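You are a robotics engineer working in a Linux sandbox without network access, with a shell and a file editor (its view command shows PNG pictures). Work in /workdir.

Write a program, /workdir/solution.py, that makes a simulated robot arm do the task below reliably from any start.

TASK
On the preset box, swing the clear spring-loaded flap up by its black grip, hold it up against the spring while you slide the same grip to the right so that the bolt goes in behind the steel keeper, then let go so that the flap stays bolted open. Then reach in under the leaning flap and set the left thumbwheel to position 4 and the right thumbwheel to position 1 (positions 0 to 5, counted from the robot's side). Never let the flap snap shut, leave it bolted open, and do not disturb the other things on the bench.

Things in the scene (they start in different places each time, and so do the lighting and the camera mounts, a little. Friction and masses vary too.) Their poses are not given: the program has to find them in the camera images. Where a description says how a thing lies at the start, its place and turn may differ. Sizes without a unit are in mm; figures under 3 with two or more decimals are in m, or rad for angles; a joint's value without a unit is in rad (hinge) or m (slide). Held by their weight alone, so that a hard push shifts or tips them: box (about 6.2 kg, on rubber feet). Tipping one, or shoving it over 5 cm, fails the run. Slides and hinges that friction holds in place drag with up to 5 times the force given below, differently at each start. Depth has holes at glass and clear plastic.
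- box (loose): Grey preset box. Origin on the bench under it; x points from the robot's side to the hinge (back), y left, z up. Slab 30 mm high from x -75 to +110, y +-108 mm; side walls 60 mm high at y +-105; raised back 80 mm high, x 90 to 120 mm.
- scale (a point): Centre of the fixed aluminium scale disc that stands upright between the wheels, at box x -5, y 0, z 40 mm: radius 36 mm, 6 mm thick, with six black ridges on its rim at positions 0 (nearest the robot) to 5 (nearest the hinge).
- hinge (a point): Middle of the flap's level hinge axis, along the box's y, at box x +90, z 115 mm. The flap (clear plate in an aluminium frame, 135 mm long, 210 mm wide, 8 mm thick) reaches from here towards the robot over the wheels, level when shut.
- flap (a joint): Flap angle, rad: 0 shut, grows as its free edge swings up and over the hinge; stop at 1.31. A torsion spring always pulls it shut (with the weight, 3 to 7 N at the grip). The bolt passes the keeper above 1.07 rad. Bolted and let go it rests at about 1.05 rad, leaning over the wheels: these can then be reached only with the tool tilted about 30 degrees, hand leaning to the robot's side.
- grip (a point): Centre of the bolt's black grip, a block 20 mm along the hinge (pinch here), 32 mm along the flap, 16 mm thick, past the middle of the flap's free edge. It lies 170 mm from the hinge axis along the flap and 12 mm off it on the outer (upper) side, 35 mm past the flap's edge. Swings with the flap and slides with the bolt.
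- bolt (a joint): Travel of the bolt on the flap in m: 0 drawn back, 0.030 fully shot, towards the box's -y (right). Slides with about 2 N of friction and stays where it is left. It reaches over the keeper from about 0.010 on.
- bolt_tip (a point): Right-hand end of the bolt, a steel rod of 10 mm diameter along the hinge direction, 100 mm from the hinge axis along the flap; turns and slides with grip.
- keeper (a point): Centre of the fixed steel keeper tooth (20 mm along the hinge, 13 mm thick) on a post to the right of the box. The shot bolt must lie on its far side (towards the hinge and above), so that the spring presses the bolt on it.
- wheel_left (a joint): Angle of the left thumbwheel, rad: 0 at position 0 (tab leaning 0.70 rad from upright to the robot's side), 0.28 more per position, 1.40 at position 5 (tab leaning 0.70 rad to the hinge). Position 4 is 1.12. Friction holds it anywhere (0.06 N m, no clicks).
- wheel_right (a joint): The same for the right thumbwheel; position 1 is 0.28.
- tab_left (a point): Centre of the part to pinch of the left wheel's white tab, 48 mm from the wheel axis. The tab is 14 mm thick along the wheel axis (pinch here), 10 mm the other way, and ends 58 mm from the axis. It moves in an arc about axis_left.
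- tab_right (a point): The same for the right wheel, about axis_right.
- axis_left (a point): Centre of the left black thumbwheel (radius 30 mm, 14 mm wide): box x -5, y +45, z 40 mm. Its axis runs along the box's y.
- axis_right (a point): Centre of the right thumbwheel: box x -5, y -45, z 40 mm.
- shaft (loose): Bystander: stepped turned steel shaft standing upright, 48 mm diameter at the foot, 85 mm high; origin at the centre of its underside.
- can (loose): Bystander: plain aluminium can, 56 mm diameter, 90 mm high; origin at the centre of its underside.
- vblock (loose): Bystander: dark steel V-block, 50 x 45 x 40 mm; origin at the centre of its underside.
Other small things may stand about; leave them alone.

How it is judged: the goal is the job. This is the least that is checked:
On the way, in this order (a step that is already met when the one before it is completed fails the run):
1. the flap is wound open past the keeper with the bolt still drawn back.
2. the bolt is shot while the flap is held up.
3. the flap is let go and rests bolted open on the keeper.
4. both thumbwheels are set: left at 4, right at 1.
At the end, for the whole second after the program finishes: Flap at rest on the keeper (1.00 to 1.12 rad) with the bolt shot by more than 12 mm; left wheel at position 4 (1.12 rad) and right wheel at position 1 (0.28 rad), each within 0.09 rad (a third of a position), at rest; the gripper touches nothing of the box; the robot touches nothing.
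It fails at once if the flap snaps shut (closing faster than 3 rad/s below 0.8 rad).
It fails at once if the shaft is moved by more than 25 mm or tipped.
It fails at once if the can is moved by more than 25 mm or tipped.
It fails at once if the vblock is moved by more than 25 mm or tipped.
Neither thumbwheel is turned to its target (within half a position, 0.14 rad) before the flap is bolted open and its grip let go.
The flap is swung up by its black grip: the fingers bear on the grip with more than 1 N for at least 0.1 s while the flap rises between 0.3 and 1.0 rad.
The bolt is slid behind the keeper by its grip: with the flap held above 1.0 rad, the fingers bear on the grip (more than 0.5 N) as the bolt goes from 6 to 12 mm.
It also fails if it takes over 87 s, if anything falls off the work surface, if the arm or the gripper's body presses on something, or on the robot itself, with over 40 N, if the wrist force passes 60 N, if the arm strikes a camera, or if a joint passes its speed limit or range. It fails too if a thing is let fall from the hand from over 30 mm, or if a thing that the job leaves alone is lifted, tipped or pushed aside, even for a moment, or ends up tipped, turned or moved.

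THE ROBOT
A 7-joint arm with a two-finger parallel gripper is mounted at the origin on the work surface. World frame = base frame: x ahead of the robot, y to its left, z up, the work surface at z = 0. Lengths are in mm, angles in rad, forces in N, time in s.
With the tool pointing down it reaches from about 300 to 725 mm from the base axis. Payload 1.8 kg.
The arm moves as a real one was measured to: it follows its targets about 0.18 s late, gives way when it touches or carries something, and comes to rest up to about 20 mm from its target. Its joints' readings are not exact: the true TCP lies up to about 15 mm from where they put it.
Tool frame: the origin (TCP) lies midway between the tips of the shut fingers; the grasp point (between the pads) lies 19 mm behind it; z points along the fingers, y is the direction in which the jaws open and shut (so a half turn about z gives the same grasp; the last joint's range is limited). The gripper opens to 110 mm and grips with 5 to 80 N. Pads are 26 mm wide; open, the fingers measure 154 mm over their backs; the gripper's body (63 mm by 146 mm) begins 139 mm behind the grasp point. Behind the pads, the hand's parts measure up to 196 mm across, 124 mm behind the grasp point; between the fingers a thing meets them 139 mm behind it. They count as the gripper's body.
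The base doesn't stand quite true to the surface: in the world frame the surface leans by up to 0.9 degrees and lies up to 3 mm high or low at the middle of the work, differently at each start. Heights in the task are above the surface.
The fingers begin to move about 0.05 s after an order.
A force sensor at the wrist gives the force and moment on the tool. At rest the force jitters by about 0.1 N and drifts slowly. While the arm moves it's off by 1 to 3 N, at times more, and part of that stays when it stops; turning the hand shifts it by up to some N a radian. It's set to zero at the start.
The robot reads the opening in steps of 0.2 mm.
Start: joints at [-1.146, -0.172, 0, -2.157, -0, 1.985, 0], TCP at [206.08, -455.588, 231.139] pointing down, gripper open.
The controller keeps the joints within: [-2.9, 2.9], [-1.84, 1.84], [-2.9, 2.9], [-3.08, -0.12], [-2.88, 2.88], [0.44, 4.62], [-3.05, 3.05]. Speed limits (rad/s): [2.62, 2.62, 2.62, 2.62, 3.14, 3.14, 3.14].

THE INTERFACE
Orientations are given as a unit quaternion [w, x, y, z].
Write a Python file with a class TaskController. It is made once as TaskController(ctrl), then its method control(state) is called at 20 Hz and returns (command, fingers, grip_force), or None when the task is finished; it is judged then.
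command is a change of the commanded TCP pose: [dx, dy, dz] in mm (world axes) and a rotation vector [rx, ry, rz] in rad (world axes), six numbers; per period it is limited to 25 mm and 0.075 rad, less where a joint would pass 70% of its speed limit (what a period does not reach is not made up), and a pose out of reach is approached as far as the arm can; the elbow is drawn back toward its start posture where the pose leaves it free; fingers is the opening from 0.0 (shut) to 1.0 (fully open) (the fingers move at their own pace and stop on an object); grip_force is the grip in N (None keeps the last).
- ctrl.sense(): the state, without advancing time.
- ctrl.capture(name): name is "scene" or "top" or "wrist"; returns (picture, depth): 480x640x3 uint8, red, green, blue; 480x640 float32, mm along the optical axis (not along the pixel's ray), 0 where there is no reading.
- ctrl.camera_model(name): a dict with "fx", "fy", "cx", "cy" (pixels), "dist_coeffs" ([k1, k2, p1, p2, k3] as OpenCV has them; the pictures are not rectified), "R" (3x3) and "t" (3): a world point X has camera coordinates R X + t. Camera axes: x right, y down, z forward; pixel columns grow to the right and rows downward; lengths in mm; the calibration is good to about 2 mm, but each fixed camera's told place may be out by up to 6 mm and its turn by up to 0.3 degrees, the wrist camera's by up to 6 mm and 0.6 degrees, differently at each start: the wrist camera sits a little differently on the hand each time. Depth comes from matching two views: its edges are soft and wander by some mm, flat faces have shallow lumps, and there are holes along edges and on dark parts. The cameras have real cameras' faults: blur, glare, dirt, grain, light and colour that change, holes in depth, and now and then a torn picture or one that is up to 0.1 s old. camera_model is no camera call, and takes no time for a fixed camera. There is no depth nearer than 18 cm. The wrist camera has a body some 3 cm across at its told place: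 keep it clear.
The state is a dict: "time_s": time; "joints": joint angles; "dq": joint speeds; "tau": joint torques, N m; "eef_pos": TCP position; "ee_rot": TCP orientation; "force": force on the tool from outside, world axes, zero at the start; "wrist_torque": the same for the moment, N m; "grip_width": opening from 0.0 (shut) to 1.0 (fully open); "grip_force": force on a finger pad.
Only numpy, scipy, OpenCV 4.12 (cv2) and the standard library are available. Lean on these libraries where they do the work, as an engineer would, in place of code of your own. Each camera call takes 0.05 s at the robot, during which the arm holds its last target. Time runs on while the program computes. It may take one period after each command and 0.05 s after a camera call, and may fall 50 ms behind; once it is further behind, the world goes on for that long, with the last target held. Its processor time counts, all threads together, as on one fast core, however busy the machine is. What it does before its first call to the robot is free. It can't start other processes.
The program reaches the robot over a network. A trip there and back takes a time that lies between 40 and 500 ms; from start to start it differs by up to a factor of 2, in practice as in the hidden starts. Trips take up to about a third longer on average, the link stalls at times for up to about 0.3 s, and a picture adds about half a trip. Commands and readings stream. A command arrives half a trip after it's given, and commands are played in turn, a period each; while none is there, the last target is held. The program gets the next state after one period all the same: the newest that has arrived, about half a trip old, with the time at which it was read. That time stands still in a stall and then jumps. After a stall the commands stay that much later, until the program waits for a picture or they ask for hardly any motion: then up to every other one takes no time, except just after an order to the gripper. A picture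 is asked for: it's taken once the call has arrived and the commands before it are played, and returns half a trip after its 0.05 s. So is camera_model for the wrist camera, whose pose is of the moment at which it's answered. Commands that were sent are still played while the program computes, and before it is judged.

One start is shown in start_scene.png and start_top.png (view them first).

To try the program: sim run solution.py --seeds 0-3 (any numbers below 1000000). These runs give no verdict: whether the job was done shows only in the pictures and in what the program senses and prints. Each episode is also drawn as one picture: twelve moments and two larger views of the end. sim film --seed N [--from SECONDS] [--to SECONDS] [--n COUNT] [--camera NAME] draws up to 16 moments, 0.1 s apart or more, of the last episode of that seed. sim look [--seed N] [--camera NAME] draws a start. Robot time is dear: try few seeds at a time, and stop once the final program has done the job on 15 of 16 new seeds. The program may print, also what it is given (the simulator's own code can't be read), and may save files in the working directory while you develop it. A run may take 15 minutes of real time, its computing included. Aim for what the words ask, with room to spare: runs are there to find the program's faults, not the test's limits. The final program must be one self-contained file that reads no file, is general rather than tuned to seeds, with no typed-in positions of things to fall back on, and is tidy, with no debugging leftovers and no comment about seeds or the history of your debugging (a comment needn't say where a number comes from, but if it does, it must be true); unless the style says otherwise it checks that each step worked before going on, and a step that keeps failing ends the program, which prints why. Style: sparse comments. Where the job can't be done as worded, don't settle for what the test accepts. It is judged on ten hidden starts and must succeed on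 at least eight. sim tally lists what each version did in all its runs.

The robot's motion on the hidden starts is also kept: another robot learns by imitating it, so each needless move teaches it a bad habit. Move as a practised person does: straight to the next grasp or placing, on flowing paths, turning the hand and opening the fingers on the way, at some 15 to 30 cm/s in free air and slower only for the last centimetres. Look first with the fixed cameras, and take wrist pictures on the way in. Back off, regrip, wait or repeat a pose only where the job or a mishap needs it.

View /workdir/start_scene.png

View /workdir/start_top.png

```bash
cd /workdir; ls -la; sim --help; sim run --help; sim film --help; sim look --help; nproc; python3 -c "import sys,scipy,numpy;print(sys.version,scipy.__version__,numpy.__version__)"; pip list 2>/dev/null
```

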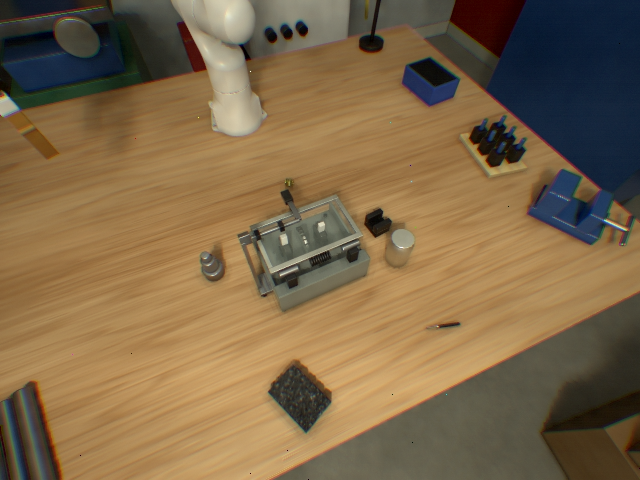

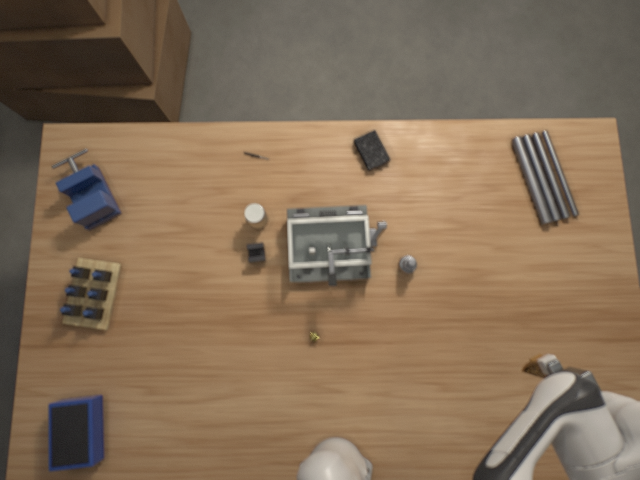

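```text
total 756
drwxr-xr-x  3 agent agent   4096 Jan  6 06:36 .
drwxr-xr-x 23 root  root    4096 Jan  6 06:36 ..
drwxr-xr-x  2 agent agent   4096 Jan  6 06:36 pics
-rw-r--r--  1 agent agent 391788 Jan  1  1970 start_scene.png
-rw-r--r--  1 agent agent 364575 Jan  1  1970 start_top.png
usage: sim [-h] {run,look,film,tally} ...

positional arguments:
  {run,look,film,tally}

options:
  -h, --help            show this help message and exit
usage: sim run [-h] [--seeds SEEDS] [--film] program

positional arguments:
  program

options:
  -h, --help     show this help message and exit
  --seeds SEEDS
  --film
usage: sim film [-h] [--seed SEED] [--from START] [--to STOP] [--n N]
                [--camera CAMERA]

options:
  -h, --help       show this help message and exit
  --seed SEED
  --from START
  --to STOP
  --n N
  --camera CAMERA
usage: sim look [-h] [--seed SEED] [--camera CAMERA]

options:
  -h, --help       show this help message and exit
  --seed SEED
  --camera CAMERA
4
3.13.15 (main, Aug  5 2026, 12:25:43) [GCC 15.3.0] 1.16.1 2.3.5
```

```bash
cd /workdir; mkdir -p d; cat > cap.py <<'E'
import numpy as np, pickle, os, time
class TaskController:
    def __init__(s, ctrl):
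        s.c=ctrl
    def control(s, st):
        out={'st':st}
        print(st)
        for n in ('scene','top','wrist'):
            out[n]=(*s.c.capture(n), s.c.camera_model(n))
            print(n, out[n][2], s.c.sense()['time_s'])
        k=0
        while os.path.exists(f'd/cap{k}.pkl'): k+=1
        pickle.dump(out,open(f'd/cap{k}.pkl','wb'))
        return None
E
time sim run cap.py --seeds 0; ls d pics; python3 -c "import matplotlib" ; python3 -c "import mujoco"; sim tally
```

```text
seed 0: ran (1.72 s)
  peaks (forces smoothed over 0.04 s; joint_speed as a share of its limit): {'wrist_N': 0.06, 'joint_speed': 0.0}
  printed:
    {'time_s': 0.0, 'joints': array([-1.14600779e+00, -1.72895071e-01,  1.52770525e-05, -2.16013488e+00,
           -2.44661989e-07,  1.98522822e+00,  1.49935976e-05]), 'dq': array([-0.00080501, -0.00048128, -0.00068086, -0.00012464,  0.00046818,
            0.00150292,  0.00025811]), 'tau': array([-1.14402825e-01, -2.69184681e+01, -2.82750664e-01,  2.54973342e+01,
            7.59378354e-01,  2.74086876e+00,  1.93712197e-02]), 'eef_pos': array([ 205.55916239, -454.42934416,  230.12226236]), 'ee_rot': array([-5.44087549e-04,  8.40275797e-01, -5.42158255e-01, -8.45923944e-04]), 'force': array([0., 0., 0.]), 'wrist_torque': array([-0.00312758, -0.00202303, -0.00470438]), 'grip_force': 0.0, 'grip_width': 1.0}
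    scene {'fx': 328.79999999999995, 'fy': 328.79999999999995, 'cx': 319.5, 'cy': 239.5, 'dist_coeffs': array([-0.0076,  0.0103,  0.    ,  0.    ,  0.    ]), 'R': array([[ 0.43567649,  0.90004233,  0.01047846],
           [ 0.76801678, -0.36564659, -0.52578779],
           [-0.46939986,  0.23712101, -0.85055123]]), 't': array([-294.08728588, -384.73920054, 1104.59857263])} 0.1
    top {'fx': 489.59, 'fy': 489.59, 'cx': 316.41, 'cy': 217.19, 'dist_coeffs': array([0., 0., 0., 0., 0.]), 'R': array([[-0.00729384, -0.99995007, -0.0068305 ],
           [-0.98233889,  0.0084422 , -0.18691984],
           [ 0.18696817,  0.0053465 , -0.98235142]]), 't': array([  22.72992686,  635.19355436, 1238.79934353])} 0.2083
    wrist {'fx': 432.4, 'fy': 432.2, 'cx': 320.5, 'cy': 239.9, 'dist_coeffs': array([-0.028 ,  0.0185,  0.    ,  0.    ,  0.    ]), 'R': array([[-9.11267743e-01, -4.11813677e-01,  7.71955634e-04],
           [-4.00250367e-01,  8.86118261e-01,  2.33653742e-01],
           [-9.69058505e-02,  2.12612142e-01, -9.72319563e-01]]), 't': array([ -0.89685669, 454.37625469, 572.54740499])} 0.4
1 run
d:
cap0.pkl

pics:
version 1, cap.py: 1 runs, on seeds 0; peak wrist force 0 N, highest fall 0 mm, largest shift of a thing to be left alone 0 mm
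The program as it stands hasn't run.

real	0m9.885s
user	0m0.029s
sys	0m0.008s
Traceback (most recent call last):
  File "<string>", line 1, in <module>
    import matplotlib
ModuleNotFoundError: No module named 'matplotlib'
```

```bash
cd /workdir; cat > v.py <<'E'
import pickle,cv2,numpy as np,sys
d=pickle.load(open('d/cap0.pkl','rb'))
def dep(z,lo,hi):
    c=cv2.applyColorMap(np.clip((z-lo)/(hi-lo)*255,0,255).astype('u1'),cv2.COLORMAP_TURBO); return c
def cloud(z,m):
    v,u=np.mgrid[:480,:640]
    K=np.array([[m['fx'],0,m['cx']],[0,m['fy'],m['cy']],[0,0,1]])
    p=cv2.undistortPoints(np.stack([u,v],-1).reshape(-1,1,2).astype('f4'),K,m['dist_coeffs']).reshape(480,640,2)
    P=np.dstack([p*z[...,None],z])
    return (P-m['t'])@m['R']
rows=[]
for n,(x,y) in (('scene',(190,160)),('top',(225,165))):
    im,z,m=d[n]; P=cloud(z,m)
    h=dep(P[...,2],-10,150); h[z==0]=0
    c=lambda a:cv2.resize(a[y:y+170,x:x+230],None,fx=4,fy=4,interpolation=cv2.INTER_CUBIC)
    rows.append(np.hstack([c(im[...,::-1]),c(h)]))
cv2.imwrite('d/v.png',np.vstack(rows))
cv2.imwrite('d/w.png',d['wrist'][0][...,::-1])
E
python3 v.py; sim look --seed 1;  sim look --seed 2 --camera top; ls pics
```

View /workdir/d/v.png

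View /workdir/d/w.png

```text
picture: /workdir/pics/look_1.png
picture: /workdir/pics/look_2.png
look_1.png
look_2.png
```

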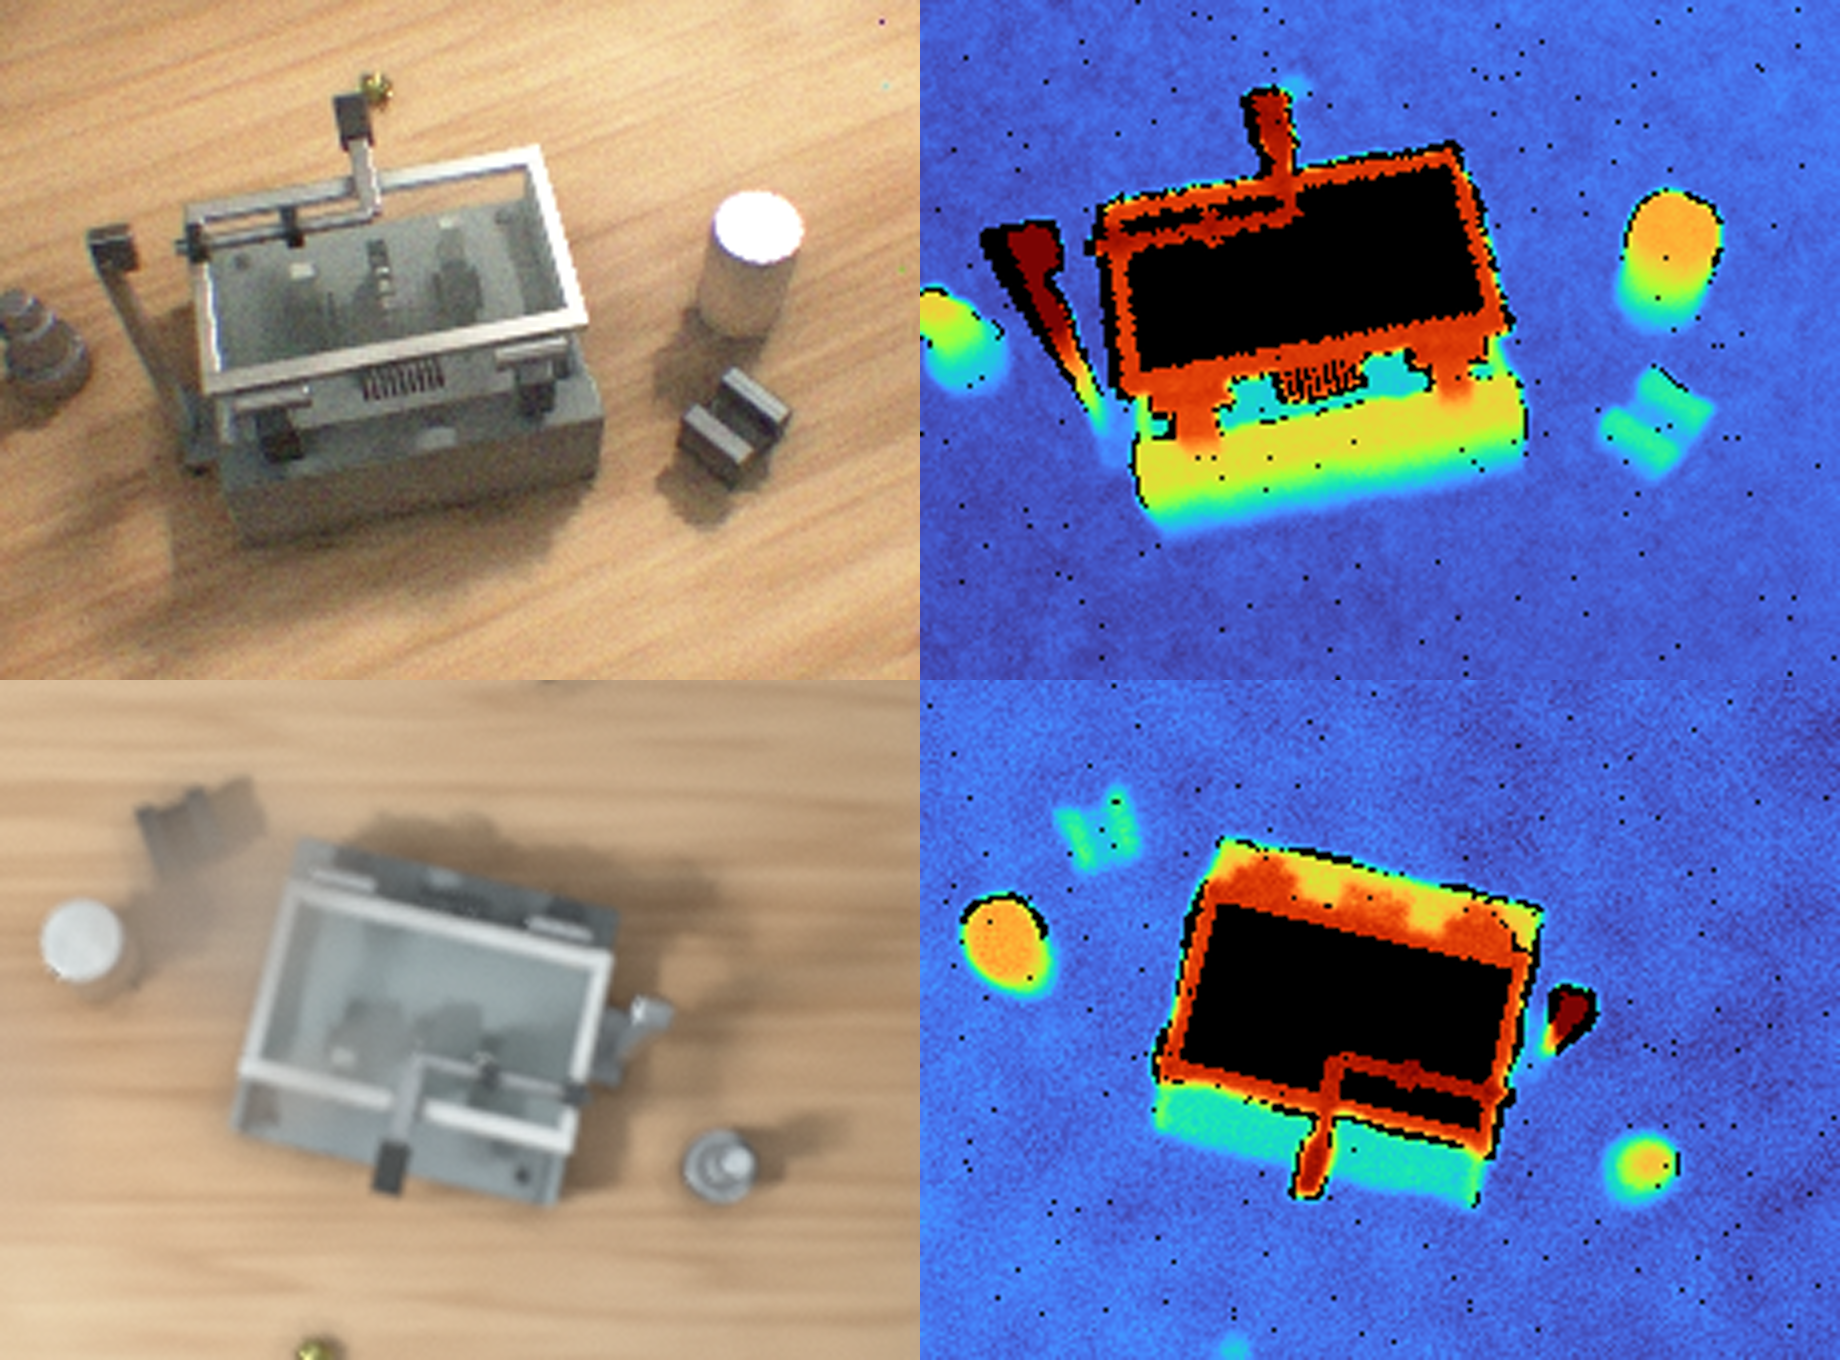

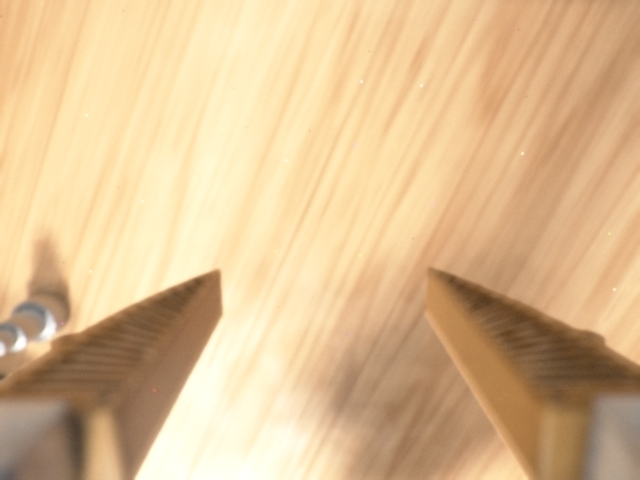

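```bash
cd /workdir; cat > kin.py <<'E'
import numpy as np
from scipy.spatial.transform import Rotation as Ro
A=[0,0,0,82.5,-82.5,0,88];D=[333,0,316,0,384,0,0];AL=np.array([0,-1,1,1,-1,1,1])*np.pi/2
def fk(q,allf=False):
    T=np.eye(4);F=[]
    for a,d,al,t in zip(A,D,AL,q):
        c,s,ca,sa=np.cos(t),np.sin(t),np.cos(al),np.sin(al)
        T=T@np.array([[c,-s,0,a],[s*ca,c*ca,-sa,-d*sa],[s*sa,c*sa,ca,d*ca],[0,0,0,1]]);F.append(T)
    return F if allf else T
def q2R(q): return Ro.from_quat(q,scalar_first=True).as_matrix()
E
python3 -c "
from kin import *;import pickle
np.set_printoptions(precision=3,suppress=True)
d=pickle.load(open('d/cap0.pkl','rb'));st=d['st']
T=np.eye(4);T[:3,:3]=q2R(st['ee_rot']);T[:3,3]=st['eef_pos']
print(T);print(np.linalg.inv(fk(st['joints']))@T)
m=d['wrist'][2];C=np.eye(4);C[:3,:3]=m['R'].T;C[:3,3]=-m['R'].T@m['t']
print(np.linalg.inv(T)@C)
for n in ('scene','top'):
  m=d[n][2];print(-m['R'].T@m['t'])
z=d['wrist'][1];print(z[260:330:5,190:230:4])
"
```

View /workdir/pics/look_1.png

View /workdir/pics/look_2.png

```text
[[   0.412   -0.911   -0.001  205.559]
 [  -0.911   -0.412    0.002 -454.429]
 [  -0.002    0.      -1.     230.122]
 [   0.       0.       0.       1.   ]]
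[[  1.    0.   -0.    0. ]
 [ -0.    1.   -0.   -0. ]
 [ -0.    0.    1.  348.3]
 [  0.    0.    0.    1. ]]
[[  -0.      -0.973   -0.232   76.374]
 [   1.      -0.001    0.001    0.755]
 [  -0.001   -0.232    0.973 -220.565]
 [   0.       0.       0.       1.   ]]
[ 942.111 -137.911  740.308]
[ 392.525   10.743 1335.822]
[[467.357 467.684 466.541 466.879 466.669 465.338 467.068 464.013 466.052
  464.639]
 [467.587 465.774 467.833 467.828 468.6   465.979 465.952 466.465 466.611
  465.845]
 [  0.      0.      0.      0.      0.      0.    238.787 240.435 465.924
  469.814]
 [  0.      0.      0.    217.203 218.369 219.684 219.64  224.26  445.359
  469.26 ]
 [209.456 210.824 214.381 212.2     0.    210.782 214.139 222.352 444.951
  470.972]
 [205.056   0.    212.87    0.    203.914 206.283 214.878 222.832   0.
  472.563]
 [204.108 201.366 196.88  195.342 200.767 207.368 213.128 222.79    0.
  471.359]
 [  0.      0.    188.8   193.465 200.682 207.366 214.613 222.688   0.
  475.984]
 [187.673 184.793 184.824 192.306 200.406 207.974 215.231 222.242   0.
    0.   ]
 [  0.      0.    183.515 190.72  199.008 206.999 213.326 222.474   0.
  479.137]
 [  0.      0.    183.975 191.401 196.341 204.355 212.525 221.609   0.
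  479.052]
 [  0.      0.    184.819 190.409 197.598 205.492 212.434 222.841   0.
  478.42 ]
 [  0.      0.    184.427 191.116 197.401 205.548 214.314   0.    480.099
  481.139]
 [  0.      0.    184.244 190.623 197.555 205.5   212.823   0.    486.346
  484.079]]
```

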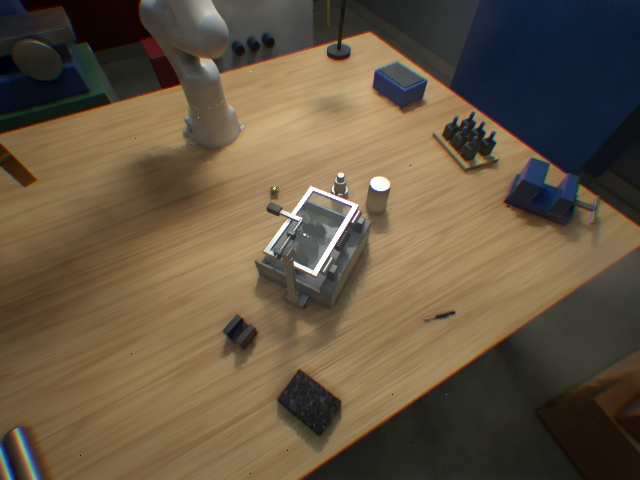

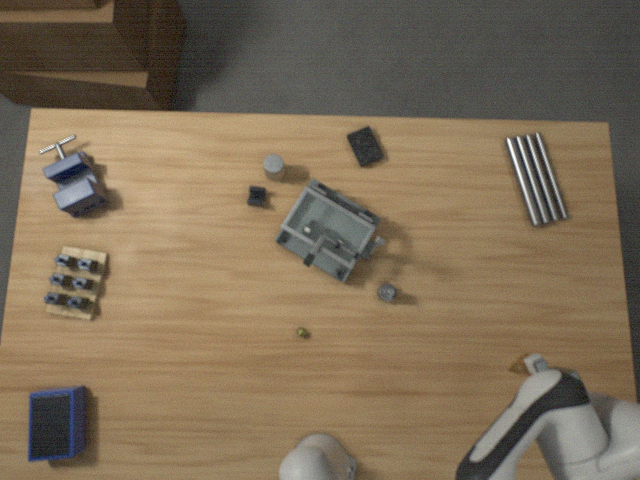

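```bash
cd /workdir; cat > per0.py <<'E'
import numpy as np, cv2
from scipy.spatial.transform import Rotation as Ro
def rays(m):
    v,u=np.mgrid[:480,:640]
    K=np.array([[m['fx'],0,m['cx']],[0,m['fy'],m['cy']],[0,0,1]])
    p=cv2.undistortPoints(np.stack([u,v],-1).reshape(-1,1,2).astype('f4'),K,m['dist_coeffs']).reshape(480,640,2)
    return np.dstack([p,np.ones((480,640),'f4')])
def cloud(z,m): return (rays(m)*z[...,None]-m['t'])@m['R']
def table(P):
    Q=P[np.abs(P[:,2])<30][::7]
    for tol in (10,5,4):
        A=np.c_[Q[:,:2],np.ones(len(Q))];c=np.linalg.lstsq(A,Q[:,2],rcond=None)[0]
        Q=Q[np.abs(A@c-Q[:,2])<tol]
    return c
def coarse(P):
    c=table(P);h=P[:,2]-P[:,:2]@c[:2]-c[2]
    cell=4;o=np.array([200,-450]);sh=(180,225)
    ij=((P[:,:2]-o)/cell).astype(int)
    L=[]
    for lo,hi in((108,140),(72,88),(24,36)):
        g=np.zeros(sh,'f4');k=(h>lo)&(h<hi);g[ij[k,0],ij[k,1]]=1;L.append(g)
    G=np.dstack(L);n=42
    X,Y=np.mgrid[-n:n+1,-n:n+1]*cell
    best=[]
    for yaw in np.radians(np.arange(-80,81,4)):
        x=X*np.cos(yaw)+Y*np.sin(yaw);y=-X*np.sin(yaw)+Y*np.cos(yaw)
        r=lambda a,b,c,d:(x>=a)&(x<=b)&(y>=c)&(y<=d)
        T=np.dstack([(r(-45,85,-105,105)&~r(-33,68,-93,93))|r(-96,-45,-10,10),r(98,120,-108,108),r(-75,-50,-100,100)]).astype('f4')
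        s=cv2.matchTemplate(G,T,cv2.TM_CCORR);i=np.unravel_index(s.argmax(),s.shape)
        best.append((s.max()/T.sum(),yaw,o+(np.array(i)+n+.5)*cell))
    return max(best,key=lambda b:b[0]),c
def crop(z,m):
    P=cloud(z,m)[z>0];return P[(P[:,0]>200)&(P[:,0]<920)&(np.abs(P[:,1])<450)]
E
python3 -c "
from per0 import *;import pickle,time
d=pickle.load(open('d/cap0.pkl','rb'))
for n in ('top','scene'):
  t=time.time();print(coarse(crop(*d[n][1:])),time.time()-t)
"
cat > ex1.py <<'E'
exec(open('/workdir/per0.py').read())
import pickle
from scipy.spatial.transform import Slerp
class TaskController:
    def __init__(s, ctrl):
        s.c=ctrl; s.g=s.run(); s.log=[]; s.pics=[]; s.f=1.0
    def control(s, st):
        s.st=st
        r=next(s.g,None)
        if r is None:
            pickle.dump((s.log,s.pics),open('d/ex1.pkl','wb')); return None
        s.log.append((st,s.p.copy(),s.R.as_matrix()))
        return r
    def snap(s,n):
        a=s.c.sense();im,z=s.c.capture(n);b=s.c.sense();m=s.c.camera_model(n)
        s.pics.append((n,im,z,m,a,b,s.c.sense()));return z,m
    def go(s,p,R,T):
        p0=s.p.copy();sl=Slerp([0,1],Ro.concatenate([s.R,R]));N=int(T*20)
        for i in range(1,N+1):
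            u=i/N;u=u**3*(10-15*u+6*u*u);pn=p0+u*(p-p0);Rn=sl(min(u,1))
            c=np.r_[pn-s.p,(Rn*s.R.inv()).as_rotvec()];s.p,s.R=pn,Rn
            yield c,s.f,None
    def run(s):
        s.p=s.st['eef_pos'].copy();s.R=Ro.from_quat(s.st['ee_rot'],scalar_first=True)
        s.snap('scene')
        (sc,yaw,xy),c=coarse(crop(*s.snap('top')));print(sc,yaw,xy)
        B=Ro.from_euler('z',yaw);o=np.r_[xy,0]
        W=lambda *p:o+B.apply(p)
        tool=lambda t:B*Ro.from_euler('y',-np.radians(t))*Ro.from_euler('x',np.pi)
        yield from s.go(s.p+[0,0,20],s.R,0.5)
        for p,t,T,f in(((-100,0,200),20,3,1),((-95,0,175),20,1,.5),((20,0,260),0,1.5,.5),((0,-100,260),10,1.5,0.13),((-80,0,170),30,2,0)):
            s.f=f
            yield from s.go(W(*p),tool(t),T)
            yield from s.go(s.p,s.R,1.2)
            s.snap('wrist')
E
sim run ex1.py --seeds 0; ls pics
```

```text
((np.float32(0.7317276), np.float64(-0.20943951023931956), array([526., -16.])), array([-7.70714876e-04,  9.52211810e-03,  1.06430652e+01])) 1.2594349384307861
((np.float32(0.622093), np.float64(-0.20943951023931956), array([518., -20.])), array([-4.75505975e-03,  1.21702636e-02,  9.69560596e+00])) 1.3284051418304443
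seed 0: ran (18.8 s, 0.81 s of it while the program computed)
  peaks (forces smoothed over 0.04 s; joint_speed as a share of its limit): {'wrist_N': 1.12, 'joint_speed': 0.42}
  printed:
    0.7317276 -0.20943951023931956 [526. -16.]
seed 0 drawn, picture: /workdir/pics/film_2_0.png
1 run
film_2_0.png
look_1.png
look_2.png
```

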